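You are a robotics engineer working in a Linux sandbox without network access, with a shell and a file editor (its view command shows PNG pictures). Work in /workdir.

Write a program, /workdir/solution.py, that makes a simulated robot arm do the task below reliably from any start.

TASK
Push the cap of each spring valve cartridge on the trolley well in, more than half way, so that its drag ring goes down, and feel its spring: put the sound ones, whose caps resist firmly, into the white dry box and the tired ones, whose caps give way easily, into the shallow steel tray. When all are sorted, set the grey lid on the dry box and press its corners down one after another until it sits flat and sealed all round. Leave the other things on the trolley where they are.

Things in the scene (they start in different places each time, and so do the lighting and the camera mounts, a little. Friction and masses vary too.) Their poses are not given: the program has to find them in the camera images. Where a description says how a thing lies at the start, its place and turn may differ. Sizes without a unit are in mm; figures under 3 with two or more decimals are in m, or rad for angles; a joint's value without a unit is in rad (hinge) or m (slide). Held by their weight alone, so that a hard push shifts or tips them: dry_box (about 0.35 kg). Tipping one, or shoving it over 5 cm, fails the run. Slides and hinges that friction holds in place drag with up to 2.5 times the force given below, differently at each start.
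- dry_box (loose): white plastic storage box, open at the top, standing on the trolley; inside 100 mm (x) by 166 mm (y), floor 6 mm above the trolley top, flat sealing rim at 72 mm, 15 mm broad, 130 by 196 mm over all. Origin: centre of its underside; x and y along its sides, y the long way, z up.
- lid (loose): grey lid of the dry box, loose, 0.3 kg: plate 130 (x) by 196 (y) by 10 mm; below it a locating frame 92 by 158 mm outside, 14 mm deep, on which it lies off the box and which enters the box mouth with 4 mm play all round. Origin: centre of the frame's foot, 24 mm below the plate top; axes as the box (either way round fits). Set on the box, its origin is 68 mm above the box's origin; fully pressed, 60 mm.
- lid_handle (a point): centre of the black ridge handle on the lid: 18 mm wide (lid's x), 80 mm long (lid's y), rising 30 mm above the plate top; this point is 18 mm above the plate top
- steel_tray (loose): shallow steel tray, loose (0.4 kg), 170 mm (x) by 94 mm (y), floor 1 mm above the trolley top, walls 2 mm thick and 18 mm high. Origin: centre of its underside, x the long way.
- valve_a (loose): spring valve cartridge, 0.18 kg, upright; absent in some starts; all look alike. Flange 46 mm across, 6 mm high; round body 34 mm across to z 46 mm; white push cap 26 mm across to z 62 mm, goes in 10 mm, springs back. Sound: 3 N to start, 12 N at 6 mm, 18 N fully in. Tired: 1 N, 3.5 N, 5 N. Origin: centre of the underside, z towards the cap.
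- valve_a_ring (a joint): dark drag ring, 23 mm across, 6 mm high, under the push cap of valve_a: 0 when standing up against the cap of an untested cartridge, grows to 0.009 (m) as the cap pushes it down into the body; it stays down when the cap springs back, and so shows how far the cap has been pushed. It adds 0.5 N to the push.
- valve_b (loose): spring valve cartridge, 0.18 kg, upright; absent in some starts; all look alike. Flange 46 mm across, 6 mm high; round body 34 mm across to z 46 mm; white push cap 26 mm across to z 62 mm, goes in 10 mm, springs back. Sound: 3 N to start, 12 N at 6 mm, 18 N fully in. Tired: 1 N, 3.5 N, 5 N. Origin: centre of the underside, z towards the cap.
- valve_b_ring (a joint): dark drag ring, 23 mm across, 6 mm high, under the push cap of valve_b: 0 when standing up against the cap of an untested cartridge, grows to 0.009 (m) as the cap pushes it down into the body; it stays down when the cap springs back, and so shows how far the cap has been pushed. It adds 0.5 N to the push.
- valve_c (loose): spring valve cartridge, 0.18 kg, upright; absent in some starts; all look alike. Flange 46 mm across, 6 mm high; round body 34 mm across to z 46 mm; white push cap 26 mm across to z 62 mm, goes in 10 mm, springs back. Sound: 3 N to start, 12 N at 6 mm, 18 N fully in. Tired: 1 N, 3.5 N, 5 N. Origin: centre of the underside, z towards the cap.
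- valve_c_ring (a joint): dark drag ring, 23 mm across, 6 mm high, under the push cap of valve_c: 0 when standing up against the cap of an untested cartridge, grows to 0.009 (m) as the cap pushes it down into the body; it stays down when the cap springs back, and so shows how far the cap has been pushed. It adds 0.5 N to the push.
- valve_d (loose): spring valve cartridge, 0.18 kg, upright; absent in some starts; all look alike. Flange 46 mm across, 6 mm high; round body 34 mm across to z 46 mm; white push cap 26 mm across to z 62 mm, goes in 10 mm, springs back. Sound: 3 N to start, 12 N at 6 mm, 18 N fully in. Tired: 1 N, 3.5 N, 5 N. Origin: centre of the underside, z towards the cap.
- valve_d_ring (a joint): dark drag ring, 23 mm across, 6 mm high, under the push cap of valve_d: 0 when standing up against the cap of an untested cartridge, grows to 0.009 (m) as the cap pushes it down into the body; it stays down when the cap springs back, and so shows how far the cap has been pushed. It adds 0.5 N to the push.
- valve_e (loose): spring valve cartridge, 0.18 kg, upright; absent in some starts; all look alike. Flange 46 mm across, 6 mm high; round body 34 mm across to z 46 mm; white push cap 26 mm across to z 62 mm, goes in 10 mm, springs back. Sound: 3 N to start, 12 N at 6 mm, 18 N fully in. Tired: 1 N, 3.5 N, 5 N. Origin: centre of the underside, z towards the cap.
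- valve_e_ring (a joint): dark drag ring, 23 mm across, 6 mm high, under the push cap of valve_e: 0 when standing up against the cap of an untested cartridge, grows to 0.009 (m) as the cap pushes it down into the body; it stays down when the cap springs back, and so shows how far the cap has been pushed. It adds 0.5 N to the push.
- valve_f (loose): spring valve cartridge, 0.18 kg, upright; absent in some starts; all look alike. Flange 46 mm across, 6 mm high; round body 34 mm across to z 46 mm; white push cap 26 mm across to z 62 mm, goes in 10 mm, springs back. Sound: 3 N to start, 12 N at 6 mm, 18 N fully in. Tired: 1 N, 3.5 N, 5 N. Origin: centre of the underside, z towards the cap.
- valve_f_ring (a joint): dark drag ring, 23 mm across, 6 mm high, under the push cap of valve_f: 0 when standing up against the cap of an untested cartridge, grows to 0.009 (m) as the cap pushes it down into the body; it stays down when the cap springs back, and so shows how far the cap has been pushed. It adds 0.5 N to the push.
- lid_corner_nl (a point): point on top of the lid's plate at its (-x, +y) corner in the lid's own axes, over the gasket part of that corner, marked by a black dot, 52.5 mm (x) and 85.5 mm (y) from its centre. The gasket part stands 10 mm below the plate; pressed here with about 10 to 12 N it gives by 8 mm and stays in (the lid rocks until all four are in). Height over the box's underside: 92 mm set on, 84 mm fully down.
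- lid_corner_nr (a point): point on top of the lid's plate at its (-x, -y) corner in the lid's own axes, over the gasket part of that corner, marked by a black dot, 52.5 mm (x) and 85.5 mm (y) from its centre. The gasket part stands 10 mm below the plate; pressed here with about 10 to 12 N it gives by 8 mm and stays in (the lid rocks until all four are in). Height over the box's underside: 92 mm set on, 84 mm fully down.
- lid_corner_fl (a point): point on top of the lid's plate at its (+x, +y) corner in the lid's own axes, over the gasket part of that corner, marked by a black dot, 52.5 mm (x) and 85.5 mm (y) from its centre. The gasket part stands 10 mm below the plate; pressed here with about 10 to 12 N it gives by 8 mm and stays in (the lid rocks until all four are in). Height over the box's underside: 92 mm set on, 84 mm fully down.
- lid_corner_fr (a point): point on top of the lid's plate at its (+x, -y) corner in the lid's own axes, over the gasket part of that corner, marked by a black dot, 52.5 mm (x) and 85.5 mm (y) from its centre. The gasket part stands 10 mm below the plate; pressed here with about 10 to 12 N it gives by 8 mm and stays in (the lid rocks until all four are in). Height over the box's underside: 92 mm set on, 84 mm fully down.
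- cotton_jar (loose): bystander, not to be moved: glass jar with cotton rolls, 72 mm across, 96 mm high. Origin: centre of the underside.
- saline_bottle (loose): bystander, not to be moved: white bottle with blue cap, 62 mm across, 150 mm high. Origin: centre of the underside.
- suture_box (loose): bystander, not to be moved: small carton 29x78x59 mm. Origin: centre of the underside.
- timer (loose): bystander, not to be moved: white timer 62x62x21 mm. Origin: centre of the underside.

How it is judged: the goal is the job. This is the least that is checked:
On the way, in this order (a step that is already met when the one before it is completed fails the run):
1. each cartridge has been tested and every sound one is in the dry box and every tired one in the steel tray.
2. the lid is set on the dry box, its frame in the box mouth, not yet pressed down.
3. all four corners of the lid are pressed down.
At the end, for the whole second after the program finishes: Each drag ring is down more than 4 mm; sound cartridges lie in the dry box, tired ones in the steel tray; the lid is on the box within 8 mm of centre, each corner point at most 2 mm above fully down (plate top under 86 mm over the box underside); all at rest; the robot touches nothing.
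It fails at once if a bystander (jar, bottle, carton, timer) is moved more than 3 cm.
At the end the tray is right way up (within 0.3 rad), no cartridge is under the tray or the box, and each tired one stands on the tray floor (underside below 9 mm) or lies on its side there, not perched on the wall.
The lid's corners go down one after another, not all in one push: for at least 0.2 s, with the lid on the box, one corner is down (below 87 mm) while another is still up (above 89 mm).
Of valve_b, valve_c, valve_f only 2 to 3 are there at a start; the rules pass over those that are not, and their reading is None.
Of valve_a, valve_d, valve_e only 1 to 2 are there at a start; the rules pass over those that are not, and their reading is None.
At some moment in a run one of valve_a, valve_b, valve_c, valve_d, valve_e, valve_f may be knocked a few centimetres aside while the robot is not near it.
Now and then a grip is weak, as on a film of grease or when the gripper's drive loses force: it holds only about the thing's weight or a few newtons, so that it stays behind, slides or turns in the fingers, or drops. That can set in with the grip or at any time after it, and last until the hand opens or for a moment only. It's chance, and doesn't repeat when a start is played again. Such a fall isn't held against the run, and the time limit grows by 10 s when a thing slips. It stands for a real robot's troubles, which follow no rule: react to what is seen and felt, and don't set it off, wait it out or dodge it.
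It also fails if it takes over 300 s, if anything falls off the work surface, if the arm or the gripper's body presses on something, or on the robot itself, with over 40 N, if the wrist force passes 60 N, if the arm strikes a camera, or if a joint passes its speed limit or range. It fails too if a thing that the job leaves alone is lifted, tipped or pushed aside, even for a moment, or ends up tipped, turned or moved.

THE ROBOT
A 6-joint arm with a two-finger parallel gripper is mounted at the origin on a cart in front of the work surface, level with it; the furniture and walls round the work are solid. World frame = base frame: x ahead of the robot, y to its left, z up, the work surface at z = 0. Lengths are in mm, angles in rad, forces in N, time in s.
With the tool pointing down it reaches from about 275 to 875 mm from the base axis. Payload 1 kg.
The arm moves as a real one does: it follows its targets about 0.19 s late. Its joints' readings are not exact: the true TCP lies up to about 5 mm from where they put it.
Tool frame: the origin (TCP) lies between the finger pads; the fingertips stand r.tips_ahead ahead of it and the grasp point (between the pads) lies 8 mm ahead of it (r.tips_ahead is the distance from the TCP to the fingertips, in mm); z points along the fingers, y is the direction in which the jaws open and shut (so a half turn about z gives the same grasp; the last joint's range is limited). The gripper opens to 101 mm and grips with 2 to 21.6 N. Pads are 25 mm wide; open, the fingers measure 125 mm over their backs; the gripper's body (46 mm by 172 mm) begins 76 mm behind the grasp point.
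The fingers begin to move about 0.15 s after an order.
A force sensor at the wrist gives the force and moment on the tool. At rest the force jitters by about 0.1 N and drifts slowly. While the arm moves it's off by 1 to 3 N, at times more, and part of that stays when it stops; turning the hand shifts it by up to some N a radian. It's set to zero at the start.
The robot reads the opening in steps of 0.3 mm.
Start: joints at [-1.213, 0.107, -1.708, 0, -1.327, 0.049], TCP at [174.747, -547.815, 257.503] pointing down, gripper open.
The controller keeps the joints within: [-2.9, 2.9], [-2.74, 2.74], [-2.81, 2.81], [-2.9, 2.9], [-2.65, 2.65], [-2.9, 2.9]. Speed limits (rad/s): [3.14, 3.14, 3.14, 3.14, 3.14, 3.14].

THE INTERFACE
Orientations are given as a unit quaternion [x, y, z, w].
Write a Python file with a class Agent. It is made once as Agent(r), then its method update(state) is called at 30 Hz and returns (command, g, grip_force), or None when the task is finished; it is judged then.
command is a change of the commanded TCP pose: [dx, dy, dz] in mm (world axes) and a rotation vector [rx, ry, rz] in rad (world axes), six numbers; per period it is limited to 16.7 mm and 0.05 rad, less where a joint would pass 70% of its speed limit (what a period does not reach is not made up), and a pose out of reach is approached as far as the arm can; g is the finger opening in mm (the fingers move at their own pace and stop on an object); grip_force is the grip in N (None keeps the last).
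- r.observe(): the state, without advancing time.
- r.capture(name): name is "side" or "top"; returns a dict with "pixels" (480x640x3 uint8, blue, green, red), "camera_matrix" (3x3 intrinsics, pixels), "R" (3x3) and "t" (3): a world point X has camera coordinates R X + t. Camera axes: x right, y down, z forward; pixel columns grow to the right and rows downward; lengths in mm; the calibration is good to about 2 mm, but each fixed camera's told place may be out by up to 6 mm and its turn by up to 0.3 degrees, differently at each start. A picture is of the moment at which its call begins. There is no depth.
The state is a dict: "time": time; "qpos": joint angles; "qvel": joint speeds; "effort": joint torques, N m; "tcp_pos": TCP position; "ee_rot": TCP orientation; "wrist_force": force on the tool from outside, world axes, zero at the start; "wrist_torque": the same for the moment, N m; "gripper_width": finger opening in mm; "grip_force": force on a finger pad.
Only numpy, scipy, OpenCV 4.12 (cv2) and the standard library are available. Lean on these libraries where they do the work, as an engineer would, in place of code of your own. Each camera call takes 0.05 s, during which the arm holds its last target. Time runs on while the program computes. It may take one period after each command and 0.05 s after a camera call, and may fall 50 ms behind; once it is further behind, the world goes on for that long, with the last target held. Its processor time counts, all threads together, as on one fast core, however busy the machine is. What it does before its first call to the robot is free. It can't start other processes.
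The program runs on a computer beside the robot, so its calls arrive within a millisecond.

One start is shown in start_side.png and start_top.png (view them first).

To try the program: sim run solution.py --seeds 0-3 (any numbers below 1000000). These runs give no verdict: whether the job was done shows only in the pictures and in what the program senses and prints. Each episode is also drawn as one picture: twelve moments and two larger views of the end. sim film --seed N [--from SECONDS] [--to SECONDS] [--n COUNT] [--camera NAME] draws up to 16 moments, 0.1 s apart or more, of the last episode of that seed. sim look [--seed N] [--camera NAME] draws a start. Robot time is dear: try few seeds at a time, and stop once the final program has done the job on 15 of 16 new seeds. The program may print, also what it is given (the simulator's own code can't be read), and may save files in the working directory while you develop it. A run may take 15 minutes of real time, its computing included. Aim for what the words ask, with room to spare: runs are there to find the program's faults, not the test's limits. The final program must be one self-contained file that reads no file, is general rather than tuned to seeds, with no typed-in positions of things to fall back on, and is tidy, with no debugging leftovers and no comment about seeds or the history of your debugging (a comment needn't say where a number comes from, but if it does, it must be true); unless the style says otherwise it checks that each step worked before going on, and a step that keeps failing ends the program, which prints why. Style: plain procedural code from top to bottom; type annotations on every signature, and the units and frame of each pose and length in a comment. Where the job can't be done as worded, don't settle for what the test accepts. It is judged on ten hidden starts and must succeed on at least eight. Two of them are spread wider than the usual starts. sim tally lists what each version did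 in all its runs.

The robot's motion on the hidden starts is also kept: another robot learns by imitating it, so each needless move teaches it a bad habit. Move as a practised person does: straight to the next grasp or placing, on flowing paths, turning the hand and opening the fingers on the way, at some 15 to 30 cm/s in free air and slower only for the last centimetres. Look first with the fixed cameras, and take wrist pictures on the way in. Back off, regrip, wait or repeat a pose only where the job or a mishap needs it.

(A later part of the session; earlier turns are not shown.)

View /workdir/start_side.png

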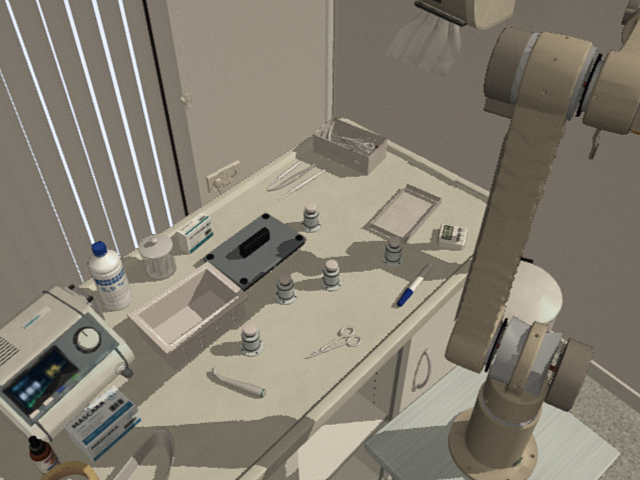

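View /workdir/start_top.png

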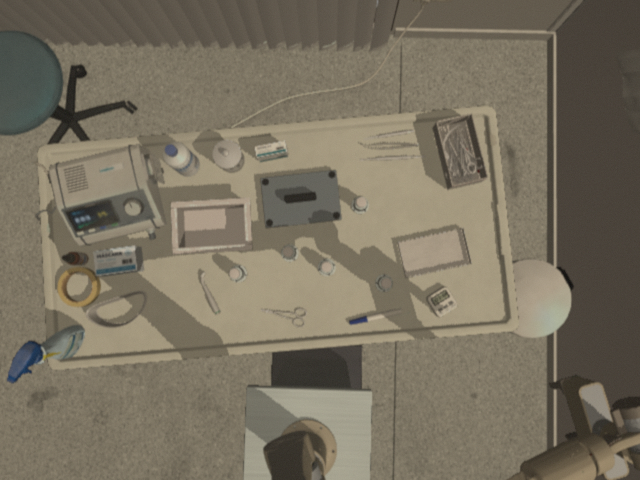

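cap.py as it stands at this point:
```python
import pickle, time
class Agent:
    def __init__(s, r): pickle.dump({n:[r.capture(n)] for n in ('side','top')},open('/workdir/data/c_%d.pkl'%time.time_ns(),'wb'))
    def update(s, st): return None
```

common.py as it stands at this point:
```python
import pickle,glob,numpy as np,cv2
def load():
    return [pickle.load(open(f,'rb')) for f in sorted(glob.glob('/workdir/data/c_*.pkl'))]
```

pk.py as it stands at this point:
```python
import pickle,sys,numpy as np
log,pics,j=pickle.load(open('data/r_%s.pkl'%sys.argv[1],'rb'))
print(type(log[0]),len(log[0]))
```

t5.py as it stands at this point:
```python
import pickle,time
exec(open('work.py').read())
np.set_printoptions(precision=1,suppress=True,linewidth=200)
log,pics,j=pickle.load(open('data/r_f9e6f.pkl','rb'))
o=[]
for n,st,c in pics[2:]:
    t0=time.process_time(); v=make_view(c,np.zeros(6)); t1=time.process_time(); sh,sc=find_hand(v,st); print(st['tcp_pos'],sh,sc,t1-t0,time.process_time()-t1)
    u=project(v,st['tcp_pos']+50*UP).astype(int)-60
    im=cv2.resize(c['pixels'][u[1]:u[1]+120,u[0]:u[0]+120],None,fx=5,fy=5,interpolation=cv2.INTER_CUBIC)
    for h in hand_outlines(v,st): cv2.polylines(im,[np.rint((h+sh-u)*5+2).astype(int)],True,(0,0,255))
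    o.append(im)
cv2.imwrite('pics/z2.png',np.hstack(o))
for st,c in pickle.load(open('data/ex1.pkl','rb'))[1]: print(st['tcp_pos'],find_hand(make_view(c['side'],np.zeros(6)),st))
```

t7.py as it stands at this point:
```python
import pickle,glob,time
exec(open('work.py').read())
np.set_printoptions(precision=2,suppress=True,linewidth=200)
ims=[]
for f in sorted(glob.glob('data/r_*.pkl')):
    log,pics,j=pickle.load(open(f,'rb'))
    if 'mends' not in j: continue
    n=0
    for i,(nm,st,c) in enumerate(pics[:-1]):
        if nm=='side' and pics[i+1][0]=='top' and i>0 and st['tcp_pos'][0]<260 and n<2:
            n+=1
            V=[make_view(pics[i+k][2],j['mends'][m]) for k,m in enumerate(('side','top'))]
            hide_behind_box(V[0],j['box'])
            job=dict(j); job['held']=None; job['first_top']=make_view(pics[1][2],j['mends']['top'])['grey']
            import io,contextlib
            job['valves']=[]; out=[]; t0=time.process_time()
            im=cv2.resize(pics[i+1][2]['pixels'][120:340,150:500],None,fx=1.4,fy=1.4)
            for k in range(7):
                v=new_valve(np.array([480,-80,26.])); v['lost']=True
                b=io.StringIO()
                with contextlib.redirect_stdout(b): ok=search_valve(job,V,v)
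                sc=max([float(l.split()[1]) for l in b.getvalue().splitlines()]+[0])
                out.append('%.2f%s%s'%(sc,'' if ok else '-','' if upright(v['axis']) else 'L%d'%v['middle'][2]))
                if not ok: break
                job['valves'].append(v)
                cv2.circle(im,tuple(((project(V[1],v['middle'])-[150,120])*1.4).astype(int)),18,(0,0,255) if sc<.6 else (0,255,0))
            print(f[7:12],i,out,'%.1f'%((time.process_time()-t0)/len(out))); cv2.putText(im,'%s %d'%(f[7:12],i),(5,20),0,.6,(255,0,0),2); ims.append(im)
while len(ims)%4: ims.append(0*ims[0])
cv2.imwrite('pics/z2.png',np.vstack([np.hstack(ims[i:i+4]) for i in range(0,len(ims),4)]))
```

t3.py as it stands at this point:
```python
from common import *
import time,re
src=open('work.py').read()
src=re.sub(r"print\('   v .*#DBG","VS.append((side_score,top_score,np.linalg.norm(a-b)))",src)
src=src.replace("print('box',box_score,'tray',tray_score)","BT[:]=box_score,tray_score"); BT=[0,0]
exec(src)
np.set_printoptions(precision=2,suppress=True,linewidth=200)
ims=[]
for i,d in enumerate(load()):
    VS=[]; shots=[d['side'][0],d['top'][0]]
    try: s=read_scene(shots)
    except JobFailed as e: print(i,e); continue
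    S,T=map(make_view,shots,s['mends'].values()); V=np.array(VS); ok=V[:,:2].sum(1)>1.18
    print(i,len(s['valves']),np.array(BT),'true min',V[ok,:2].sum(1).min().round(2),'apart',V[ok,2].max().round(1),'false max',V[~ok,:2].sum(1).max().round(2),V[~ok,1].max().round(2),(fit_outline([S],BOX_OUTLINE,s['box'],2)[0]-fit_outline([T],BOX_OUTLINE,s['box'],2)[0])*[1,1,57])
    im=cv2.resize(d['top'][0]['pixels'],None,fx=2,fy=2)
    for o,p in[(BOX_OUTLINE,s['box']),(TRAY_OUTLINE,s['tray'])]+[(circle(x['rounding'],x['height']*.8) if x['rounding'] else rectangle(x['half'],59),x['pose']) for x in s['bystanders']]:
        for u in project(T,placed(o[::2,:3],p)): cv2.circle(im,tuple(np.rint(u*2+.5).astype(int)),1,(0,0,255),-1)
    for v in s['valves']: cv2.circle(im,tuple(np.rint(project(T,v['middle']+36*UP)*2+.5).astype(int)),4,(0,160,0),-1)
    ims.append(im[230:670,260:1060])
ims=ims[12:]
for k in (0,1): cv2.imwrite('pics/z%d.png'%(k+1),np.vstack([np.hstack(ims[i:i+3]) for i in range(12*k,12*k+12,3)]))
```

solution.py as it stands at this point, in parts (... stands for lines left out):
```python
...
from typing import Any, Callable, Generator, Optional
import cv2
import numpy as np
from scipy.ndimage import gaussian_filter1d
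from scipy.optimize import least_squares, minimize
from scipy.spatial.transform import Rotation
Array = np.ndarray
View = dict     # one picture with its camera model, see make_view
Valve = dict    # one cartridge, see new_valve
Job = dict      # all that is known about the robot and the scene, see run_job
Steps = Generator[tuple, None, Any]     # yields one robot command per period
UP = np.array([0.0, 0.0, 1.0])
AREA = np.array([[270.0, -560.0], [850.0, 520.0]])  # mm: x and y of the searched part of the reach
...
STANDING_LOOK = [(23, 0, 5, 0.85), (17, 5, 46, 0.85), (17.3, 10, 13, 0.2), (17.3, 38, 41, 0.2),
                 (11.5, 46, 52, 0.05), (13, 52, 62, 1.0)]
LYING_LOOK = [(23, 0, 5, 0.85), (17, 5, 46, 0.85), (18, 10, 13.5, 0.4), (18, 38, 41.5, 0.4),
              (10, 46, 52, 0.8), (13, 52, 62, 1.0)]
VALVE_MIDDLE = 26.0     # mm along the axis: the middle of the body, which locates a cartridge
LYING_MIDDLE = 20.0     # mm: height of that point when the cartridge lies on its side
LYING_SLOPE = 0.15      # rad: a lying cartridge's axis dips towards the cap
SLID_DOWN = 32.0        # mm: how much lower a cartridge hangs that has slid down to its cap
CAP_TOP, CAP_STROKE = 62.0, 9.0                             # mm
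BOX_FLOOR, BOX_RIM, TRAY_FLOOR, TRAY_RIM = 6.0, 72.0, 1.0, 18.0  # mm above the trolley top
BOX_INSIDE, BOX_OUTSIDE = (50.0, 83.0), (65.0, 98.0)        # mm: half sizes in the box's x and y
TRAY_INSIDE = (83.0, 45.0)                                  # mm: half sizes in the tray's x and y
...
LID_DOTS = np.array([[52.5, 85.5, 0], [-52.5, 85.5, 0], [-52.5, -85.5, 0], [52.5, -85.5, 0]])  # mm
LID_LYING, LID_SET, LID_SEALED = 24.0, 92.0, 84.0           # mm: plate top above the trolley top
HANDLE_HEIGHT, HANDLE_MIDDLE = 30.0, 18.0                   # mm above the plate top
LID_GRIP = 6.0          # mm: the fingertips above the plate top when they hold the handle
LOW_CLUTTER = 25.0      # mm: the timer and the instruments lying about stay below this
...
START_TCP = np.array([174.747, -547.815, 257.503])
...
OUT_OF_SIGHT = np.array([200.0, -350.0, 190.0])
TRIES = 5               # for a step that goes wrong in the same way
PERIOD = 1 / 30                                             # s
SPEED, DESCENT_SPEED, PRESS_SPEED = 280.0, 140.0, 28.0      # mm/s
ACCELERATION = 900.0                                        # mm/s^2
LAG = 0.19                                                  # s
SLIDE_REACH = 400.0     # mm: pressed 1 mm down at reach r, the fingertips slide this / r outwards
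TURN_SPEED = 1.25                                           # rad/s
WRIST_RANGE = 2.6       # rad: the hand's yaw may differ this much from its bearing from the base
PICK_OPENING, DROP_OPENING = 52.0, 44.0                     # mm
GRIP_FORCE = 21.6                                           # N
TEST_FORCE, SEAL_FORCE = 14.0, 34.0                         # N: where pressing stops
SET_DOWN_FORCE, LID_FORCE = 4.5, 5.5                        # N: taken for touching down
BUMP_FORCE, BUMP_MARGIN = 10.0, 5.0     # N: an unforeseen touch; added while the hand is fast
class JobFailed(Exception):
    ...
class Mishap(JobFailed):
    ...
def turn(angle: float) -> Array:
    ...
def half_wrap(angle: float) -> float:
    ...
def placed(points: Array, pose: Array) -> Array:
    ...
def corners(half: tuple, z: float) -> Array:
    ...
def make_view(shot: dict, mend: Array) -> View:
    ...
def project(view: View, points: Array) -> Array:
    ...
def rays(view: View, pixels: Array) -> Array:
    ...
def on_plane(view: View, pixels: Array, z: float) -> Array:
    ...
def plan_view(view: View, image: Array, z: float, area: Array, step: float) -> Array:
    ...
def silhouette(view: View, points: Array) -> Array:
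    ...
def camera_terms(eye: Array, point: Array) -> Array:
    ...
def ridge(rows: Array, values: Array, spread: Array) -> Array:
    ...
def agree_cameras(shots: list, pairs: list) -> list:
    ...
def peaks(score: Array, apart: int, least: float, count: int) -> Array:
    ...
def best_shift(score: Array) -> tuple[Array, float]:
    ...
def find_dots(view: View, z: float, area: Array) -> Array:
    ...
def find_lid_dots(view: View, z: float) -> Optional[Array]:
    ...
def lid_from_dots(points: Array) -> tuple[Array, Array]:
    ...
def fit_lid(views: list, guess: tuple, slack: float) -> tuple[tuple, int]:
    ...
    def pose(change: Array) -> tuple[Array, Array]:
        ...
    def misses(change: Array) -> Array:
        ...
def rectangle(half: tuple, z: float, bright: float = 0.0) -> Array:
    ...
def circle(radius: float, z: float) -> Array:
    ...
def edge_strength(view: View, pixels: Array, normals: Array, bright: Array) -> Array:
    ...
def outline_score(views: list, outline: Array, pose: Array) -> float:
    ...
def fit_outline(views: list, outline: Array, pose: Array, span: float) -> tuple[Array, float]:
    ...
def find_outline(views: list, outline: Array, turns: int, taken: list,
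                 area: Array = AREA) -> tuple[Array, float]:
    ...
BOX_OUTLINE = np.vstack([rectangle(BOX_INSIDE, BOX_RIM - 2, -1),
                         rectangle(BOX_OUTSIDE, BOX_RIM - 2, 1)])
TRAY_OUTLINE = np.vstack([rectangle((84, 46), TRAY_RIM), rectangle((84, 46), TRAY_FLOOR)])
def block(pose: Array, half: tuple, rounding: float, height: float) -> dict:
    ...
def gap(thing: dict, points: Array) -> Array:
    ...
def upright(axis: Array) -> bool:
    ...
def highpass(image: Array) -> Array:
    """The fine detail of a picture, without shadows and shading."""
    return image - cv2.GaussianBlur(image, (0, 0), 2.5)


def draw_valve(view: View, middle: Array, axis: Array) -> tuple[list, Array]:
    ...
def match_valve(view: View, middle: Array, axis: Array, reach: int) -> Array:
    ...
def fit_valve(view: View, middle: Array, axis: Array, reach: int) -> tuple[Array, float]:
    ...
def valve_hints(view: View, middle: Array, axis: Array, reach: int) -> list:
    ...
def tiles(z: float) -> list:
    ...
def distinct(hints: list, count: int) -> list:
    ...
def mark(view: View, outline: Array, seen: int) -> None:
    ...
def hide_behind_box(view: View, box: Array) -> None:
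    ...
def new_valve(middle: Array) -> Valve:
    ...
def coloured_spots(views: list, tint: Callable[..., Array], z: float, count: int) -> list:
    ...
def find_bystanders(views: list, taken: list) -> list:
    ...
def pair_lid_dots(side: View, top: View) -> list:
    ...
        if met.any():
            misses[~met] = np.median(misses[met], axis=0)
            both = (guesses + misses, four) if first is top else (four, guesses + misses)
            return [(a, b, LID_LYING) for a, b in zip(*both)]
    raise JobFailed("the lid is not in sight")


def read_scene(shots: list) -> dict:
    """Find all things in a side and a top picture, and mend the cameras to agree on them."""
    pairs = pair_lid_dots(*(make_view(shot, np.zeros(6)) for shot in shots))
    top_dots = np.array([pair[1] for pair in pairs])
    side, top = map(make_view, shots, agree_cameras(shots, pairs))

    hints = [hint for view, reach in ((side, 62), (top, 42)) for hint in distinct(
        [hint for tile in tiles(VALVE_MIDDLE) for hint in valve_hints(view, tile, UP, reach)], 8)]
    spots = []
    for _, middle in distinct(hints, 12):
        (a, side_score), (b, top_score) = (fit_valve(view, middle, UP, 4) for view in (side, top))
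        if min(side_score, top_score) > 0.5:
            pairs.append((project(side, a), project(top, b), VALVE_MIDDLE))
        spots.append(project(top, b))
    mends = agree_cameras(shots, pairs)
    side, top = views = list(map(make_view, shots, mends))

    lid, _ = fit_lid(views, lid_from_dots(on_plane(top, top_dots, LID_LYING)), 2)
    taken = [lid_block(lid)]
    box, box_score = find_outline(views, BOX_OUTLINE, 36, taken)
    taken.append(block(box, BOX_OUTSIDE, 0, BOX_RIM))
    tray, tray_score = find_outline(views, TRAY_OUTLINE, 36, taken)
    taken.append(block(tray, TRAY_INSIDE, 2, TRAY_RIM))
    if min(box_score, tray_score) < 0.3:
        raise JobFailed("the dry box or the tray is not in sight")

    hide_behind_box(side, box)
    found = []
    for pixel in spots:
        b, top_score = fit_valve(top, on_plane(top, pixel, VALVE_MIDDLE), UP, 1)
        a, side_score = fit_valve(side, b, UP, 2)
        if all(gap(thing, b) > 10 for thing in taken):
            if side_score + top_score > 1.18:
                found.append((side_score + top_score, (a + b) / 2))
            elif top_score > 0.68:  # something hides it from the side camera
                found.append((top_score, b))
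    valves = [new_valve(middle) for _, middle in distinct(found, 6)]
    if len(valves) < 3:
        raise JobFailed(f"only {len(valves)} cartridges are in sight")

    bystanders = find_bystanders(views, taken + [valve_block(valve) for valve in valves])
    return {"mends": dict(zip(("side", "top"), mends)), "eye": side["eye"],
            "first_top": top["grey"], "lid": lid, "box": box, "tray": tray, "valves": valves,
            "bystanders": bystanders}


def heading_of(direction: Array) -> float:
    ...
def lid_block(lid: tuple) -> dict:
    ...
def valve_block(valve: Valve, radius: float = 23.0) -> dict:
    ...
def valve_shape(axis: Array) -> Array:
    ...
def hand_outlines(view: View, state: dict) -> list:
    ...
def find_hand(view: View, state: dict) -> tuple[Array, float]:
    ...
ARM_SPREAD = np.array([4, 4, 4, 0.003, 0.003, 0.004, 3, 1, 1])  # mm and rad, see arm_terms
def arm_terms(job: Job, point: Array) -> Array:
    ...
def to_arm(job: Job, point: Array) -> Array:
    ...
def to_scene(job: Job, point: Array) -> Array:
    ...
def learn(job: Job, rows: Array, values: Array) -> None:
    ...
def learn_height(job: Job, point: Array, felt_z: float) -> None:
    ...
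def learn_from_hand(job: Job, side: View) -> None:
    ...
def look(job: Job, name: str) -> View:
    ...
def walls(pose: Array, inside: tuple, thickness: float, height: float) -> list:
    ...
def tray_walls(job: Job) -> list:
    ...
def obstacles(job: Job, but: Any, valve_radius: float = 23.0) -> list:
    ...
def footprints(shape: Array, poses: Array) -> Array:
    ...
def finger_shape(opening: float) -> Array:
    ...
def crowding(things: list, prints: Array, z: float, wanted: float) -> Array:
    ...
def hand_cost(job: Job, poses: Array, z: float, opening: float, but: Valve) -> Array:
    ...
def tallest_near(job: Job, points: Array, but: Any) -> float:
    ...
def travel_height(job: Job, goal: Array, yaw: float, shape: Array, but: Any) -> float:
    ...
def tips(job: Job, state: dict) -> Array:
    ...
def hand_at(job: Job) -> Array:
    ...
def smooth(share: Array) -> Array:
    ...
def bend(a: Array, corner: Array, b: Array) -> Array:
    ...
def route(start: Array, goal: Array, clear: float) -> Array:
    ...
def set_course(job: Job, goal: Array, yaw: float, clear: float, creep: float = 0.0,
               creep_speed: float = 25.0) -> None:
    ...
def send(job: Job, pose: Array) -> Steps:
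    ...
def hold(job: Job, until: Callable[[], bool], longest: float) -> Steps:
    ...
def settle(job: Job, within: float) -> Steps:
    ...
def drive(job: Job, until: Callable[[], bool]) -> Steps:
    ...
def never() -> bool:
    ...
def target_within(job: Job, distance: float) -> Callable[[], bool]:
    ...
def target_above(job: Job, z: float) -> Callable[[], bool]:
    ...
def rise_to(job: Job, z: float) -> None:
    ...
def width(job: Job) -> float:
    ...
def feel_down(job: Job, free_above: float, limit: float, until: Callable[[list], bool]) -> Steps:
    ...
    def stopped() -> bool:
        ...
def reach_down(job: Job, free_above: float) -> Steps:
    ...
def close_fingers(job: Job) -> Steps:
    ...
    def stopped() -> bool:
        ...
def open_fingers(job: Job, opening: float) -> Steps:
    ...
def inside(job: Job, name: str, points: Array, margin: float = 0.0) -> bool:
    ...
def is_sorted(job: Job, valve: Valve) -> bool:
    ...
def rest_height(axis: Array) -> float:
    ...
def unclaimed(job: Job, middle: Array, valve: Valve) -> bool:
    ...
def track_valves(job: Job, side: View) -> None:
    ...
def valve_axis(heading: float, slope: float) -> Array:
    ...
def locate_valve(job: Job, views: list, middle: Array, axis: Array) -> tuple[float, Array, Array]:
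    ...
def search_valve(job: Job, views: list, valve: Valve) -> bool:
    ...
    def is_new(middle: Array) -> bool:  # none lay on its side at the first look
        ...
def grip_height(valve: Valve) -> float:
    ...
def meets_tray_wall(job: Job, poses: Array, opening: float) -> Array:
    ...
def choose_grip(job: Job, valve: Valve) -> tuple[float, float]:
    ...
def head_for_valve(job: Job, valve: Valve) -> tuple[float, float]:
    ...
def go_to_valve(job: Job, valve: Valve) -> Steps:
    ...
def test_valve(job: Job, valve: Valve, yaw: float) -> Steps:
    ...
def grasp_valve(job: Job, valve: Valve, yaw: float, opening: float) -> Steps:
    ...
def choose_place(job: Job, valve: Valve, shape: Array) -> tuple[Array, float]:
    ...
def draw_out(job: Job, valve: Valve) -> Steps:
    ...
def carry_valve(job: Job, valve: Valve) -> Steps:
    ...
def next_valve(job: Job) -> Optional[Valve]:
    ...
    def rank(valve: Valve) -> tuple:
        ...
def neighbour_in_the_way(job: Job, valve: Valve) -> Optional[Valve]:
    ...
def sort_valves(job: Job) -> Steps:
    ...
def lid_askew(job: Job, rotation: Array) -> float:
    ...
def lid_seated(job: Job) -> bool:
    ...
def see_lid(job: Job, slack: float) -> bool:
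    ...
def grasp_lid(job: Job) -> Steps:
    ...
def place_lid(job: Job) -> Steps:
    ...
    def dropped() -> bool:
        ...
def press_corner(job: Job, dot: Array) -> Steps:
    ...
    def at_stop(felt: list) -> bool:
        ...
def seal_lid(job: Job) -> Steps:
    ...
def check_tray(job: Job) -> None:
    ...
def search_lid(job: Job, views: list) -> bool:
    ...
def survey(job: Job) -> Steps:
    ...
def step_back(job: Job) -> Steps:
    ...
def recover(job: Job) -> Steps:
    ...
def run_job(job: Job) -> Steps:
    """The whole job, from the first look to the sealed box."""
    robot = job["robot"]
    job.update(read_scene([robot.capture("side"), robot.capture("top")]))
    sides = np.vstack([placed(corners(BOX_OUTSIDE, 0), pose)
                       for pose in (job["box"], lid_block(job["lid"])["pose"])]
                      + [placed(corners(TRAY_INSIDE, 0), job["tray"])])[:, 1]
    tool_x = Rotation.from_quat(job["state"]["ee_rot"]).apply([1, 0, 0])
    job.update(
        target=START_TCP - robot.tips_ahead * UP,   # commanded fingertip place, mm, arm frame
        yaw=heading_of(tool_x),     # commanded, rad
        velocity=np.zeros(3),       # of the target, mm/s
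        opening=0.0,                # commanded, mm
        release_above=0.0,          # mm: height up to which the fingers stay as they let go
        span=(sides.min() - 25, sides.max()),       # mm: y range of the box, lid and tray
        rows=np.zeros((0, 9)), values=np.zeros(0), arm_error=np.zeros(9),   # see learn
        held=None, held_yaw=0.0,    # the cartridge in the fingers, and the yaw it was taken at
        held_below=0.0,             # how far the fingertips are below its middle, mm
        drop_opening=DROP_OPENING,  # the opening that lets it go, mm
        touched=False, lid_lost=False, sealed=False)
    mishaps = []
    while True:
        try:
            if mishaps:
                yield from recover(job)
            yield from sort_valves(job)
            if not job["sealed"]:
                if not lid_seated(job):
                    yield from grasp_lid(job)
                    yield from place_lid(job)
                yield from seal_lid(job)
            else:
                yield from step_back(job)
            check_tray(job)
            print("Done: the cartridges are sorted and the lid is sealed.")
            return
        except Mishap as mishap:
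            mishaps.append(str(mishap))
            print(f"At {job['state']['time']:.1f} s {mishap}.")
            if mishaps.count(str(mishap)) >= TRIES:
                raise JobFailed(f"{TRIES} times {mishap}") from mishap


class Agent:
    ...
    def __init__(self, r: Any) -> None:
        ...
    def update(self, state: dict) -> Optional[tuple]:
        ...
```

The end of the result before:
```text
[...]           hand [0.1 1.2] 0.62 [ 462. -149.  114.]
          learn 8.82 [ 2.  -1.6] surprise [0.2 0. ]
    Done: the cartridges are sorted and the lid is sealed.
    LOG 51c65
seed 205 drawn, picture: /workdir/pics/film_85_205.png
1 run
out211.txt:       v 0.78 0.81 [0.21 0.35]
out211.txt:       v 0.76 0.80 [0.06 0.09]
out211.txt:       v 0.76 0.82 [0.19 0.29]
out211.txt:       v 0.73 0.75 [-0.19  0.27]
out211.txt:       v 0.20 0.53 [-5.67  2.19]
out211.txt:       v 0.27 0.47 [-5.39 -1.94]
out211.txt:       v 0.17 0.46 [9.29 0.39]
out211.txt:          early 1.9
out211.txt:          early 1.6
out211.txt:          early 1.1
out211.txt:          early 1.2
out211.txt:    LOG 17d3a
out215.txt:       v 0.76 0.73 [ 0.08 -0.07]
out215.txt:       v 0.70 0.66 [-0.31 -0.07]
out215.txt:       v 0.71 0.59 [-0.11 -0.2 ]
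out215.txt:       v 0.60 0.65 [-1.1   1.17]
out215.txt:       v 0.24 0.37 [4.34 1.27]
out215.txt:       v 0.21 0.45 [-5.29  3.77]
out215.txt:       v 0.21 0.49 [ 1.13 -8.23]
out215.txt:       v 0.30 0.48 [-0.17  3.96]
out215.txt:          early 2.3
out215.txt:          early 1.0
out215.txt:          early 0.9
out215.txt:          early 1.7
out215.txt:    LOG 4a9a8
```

```bash
cd /workdir && cat > t8.py <<'EOF'
import pickle,io,contextlib
exec(open('work.py').read())
o=[]
for h,extra in (('51c65',1),('4a9a8',0)):
    log,pics,j=pickle.load(open('data/r_%s.pkl'%h,'rb'))
    shots=[pics[0][2],pics[1][2]]
    src=open('work.py').read().replace('> 1.18','> 0.95'); G={}; exec(src,G)
    with contextlib.redirect_stdout(io.StringIO()): s=G['read_scene'](shots)
    V=list(map(make_view,shots,s['mends'].values()))
    for v in s['valves']:
        col=[]
        for W in V:
            m,sc=fit_valve(W,v['middle'],UP,2); c=tuple(project(W,m)); L,M=draw_valve(W,m,UP)
            I=highpass(cv2.getRectSubPix(W['grey'],(41,41),c))
            g=lambda x:np.dstack([np.clip(x/x.std()*25+128,0,255)]*3)
            col+=[cv2.getRectSubPix(W['colour'],(41,41),c)*1.4,g(I),g(L[0])]; print(round(sc,2),end=' ')
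        print(v['middle']); o.append(np.vstack(col))
cv2.imwrite('pics/z2.png',cv2.resize(np.hstack(o),None,fx=5.5,fy=5.5,interpolation=cv2.INTER_NEAREST))
EOF
python3 t8.py
```

View /workdir/pics/z2.png

```text
0.78 0.74 [412.6608843  103.66422892  26.        ]
0.8 0.66 [ 502.0918457 -153.2001223   26.       ]
0.77 0.58 [428.67346494 -97.5016516   26.        ]
0.63 0.45 [452.47833986 -11.94479275  26.        ]
0.76 0.74 [516.79159419  78.55351032  26.        ]
0.7 0.66 [439.94821638  89.67898902  26.        ]
0.71 0.6 [433.18911665 -67.28152938  26.        ]
0.65 0.65 [ 562.95968672 -102.65392047   26.        ]
[ WARN:0@2.236] global loadsave.cpp:1063 imwrite_ Unsupported depth image for selected encoder is fallbacked to CV_8U.
```

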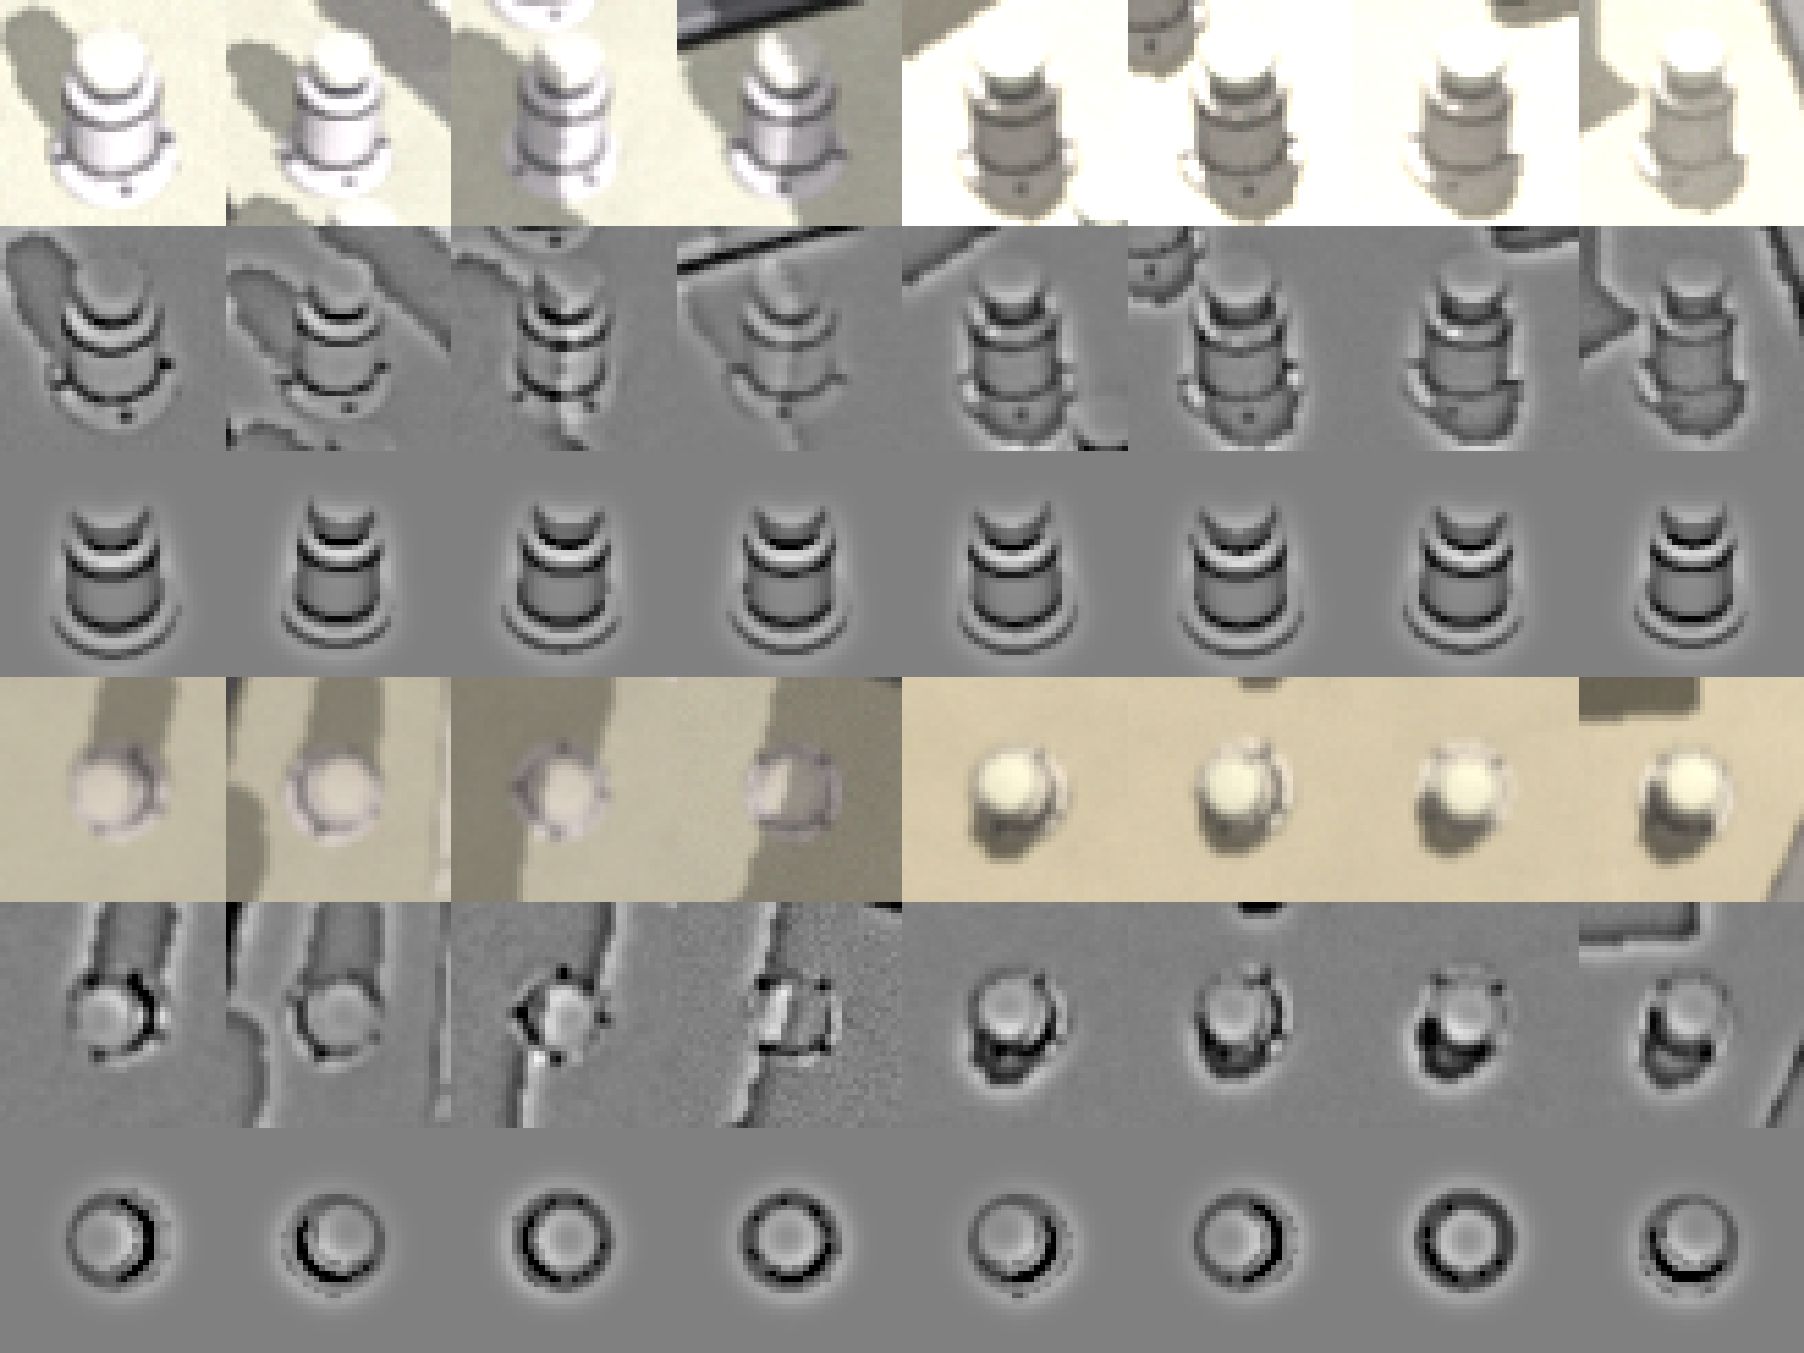

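```bash
cd /workdir && sim run cap.py --seeds 300-323 | grep -c ran; cat > t9.py <<'EOF'
import pickle,glob,re,sys,os
from common import load
import numpy as np
S=[[d['side'][0],d['top'][0]] for d in load()]
seen={s[0]['t'].tobytes() for s in S}
for f in sorted(glob.glob('data/r_*.pkl')):
    p=pickle.load(open(f,'rb'))[1]
    if p[0][2]['t'].tobytes() not in seen: seen.add(p[0][2]['t'].tobytes()); S.append([p[0][2],p[1][2]])
pickle.dump(S,open('data/all.pkl','wb')); print(len(S))
EOF
python3 t9.py; cat > t10.py <<'EOF'
import pickle,re,sys,numpy as np,cv2
from multiprocessing import Pool
S=pickle.load(open('data/all.pkl','rb'))
base=open('work.py').read()
base=re.sub(r"print\('   v .*#DBG","VS.append((side_score,top_score,np.linalg.norm((a-b)[:2]),b[0],b[1],all(gap(thing, b) > 10 for thing in taken)))",base)
base='\n'.join(l for l in base.split('\n') if '#DBG' not in l)
def run(a):
    var,i=a; src=base; cv2.setNumThreads(1)
    if var: src=src.replace("    return image - cv2.GaussianBlur(image, (0, 0), 2.5)","    return np.tanh((image - cv2.GaussianBlur(image, (0, 0), 2.5))/%f)*%f"%(var,var*1.3))
    G={'VS':[]}; exec(src,G)
    try: G['read_scene'](S[i])
    except G['JobFailed'] as e: print(var,i,e)
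    return [(i,)+v for v in G['VS'] if v[-1]]
np.set_printoptions(precision=2,suppress=True,linewidth=200)
for var in eval(sys.argv[1]):
    with Pool(4) as p: R=np.array(sum(p.map(run,[(var,i) for i in range(len(S))]),[]))
    sc=R[:,1]*1.3+R[:,2]*.7; o=np.argsort(sc); R=R[o]; sc=sc[o]
    print('var',var,(sc>1.05).sum()); print(np.c_[sc,R][(sc>.82)&(sc<1.33)][-26:])
EOF
python3 t10.py '[0,.15,.08]'
```

```text
24
63
var 0 247
[[   0.83   31.      0.31    0.6     6.77  684.43 -356.13    1.  ]
 [   0.83    4.      0.32    0.59    7.07  742.35  142.07    1.  ]
 [   0.83    4.      0.32    0.59    5.12  683.42 -353.13    1.  ]
 [   0.83    7.      0.33    0.56    6.56  734.05  141.54    1.  ]
 [   0.83   21.      0.35    0.54    4.27  684.23 -357.01    1.  ]
 [   0.84   20.      0.35    0.54    7.36  688.29 -356.56    1.  ]
 [   0.84   44.      0.32    0.6     6.95  680.98 -353.26    1.  ]
 [   0.85   25.      0.33    0.6     5.71  691.54 -351.8     1.  ]
 [   0.85   50.      0.32    0.61    5.94  688.13 -349.77    1.  ]
 [   0.85   27.      0.33    0.61    6.75  684.13 -358.81    1.  ]
 [   0.85   32.      0.33    0.6     4.85  736.19   78.2     1.  ]
 [   0.87   10.      0.4     0.5     1.84  685.52 -348.28    1.  ]
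 [   0.89   57.      0.33    0.65    7.23  680.6  -355.36    1.  ]
 [   0.92   37.      0.36    0.64    7.21  689.49 -353.25    1.  ]
 [   0.97    1.      0.47    0.52    0.29  684.21 -352.42    1.  ]
 [   0.99   14.      0.44    0.6     6.04  683.41 -343.63    1.  ]
 [   1.     34.      0.49    0.52    3.38  681.79 -360.42    1.  ]
 [   1.05   62.      0.57    0.44    1.82  452.35  -11.05    1.  ]
 [   1.23   61.      0.6     0.65    1.61  563.51 -103.24    1.  ]]
var 0.15 248
[[   0.83   34.      0.38    0.48   10.54  681.86 -360.5     1.  ]
 [   0.83    1.      0.37    0.5     0.85  684.59 -352.53    1.  ]
 [   1.07   62.      0.58    0.45    2.29  452.71  -10.43    1.  ]
 [   1.27   20.      0.69    0.54    1.02  386.41  175.76    1.  ]
 [   1.28   23.      0.61    0.69    0.61  489.38  -37.59    1.  ]
 [   1.29   61.      0.66    0.61    1.93  563.75 -103.23    1.  ]
 [   1.3    52.      0.68    0.59    0.74  410.81 -124.5     1.  ]
 [   1.31   62.      0.69    0.58    0.74  428.37  -98.01    1.  ]
 [   1.32    1.      0.72    0.55    1.17  449.42   31.62    1.  ]
 [   1.32   61.      0.71    0.58    0.03  433.18  -67.18    1.  ]
 [   1.33    1.      0.73    0.54    0.38  393.77  157.97    1.  ]
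 [   1.33   52.      0.72    0.56    0.43  509.36   81.55    1.  ]]
0.08 62 only 2 cartridges are in sight
0.08 1 only 2 cartridges are in sight
0.08 52 only 1 cartridges are in sight
var 0.08 247
[[   1.14   20.      0.61    0.49    2.26  386.51  177.48    1.  ]
 [   1.17   62.      0.6     0.56    0.92  428.27  -98.27    1.  ]
 [   1.17   52.      0.64    0.48    0.65  509.71   81.69    1.  ]
 [   1.19   52.      0.66    0.48    1.3   449.64   27.78    1.  ]
 [   1.19   23.      0.55    0.68    0.61  489.51  -37.82    1.  ]
 [   1.2    52.      0.63    0.55    0.51  411.06 -124.62    1.  ]
 [   1.22   11.      0.55    0.73    1.29  515.14  -32.45    1.  ]
 [   1.22   61.      0.64    0.56    2.26  563.91 -103.67    1.  ]
 [   1.24    1.      0.69    0.49    0.87  448.84   33.07    1.  ]
 [   1.24   61.      0.66    0.54    0.1   433.28  -67.32    1.  ]
 [   1.25   58.      0.64    0.59    1.36  475.95 -219.55    1.  ]
 [   1.26   20.      0.66    0.58    1.77  489.23   80.79    1.  ]
 [   1.28   11.      0.61    0.7     0.18  675.93 -209.89    1.  ]
 [   1.3    62.      0.64    0.67    0.61  502.77 -153.29    1.  ]
 [   1.3    34.      0.69    0.58    0.98  421.13   90.85    1.  ]
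 [   1.3     0.      0.62    0.71    0.3   512.09 -133.97    1.  ]
 [   1.31   61.      0.65    0.67    0.38  440.04   90.02    1.  ]
 [   1.31   29.      0.59    0.78    1.35  411.46  122.13    1.  ]
 [   1.31   22.      0.61    0.75    0.68  437.33   -6.5     1.  ]
 [   1.31   30.      0.67    0.63    0.46  514.67   22.84    1.  ]
 [   1.31   16.      0.62    0.72    0.21  524.8   -27.1     1.  ]
 [   1.32   12.      0.62    0.73    0.87  479.41   28.44    1.  ]
 [   1.32   11.      0.61    0.76    0.83  423.86  -93.08    1.  ]
 [   1.32   16.      0.66    0.67    0.4   434.9    -9.35    1.  ]
 [   1.33   62.      0.66    0.66    0.46  412.94  103.97    1.  ]
 [   1.33    0.      0.67    0.65    0.17  629.6   170.16    1.  ]]
```

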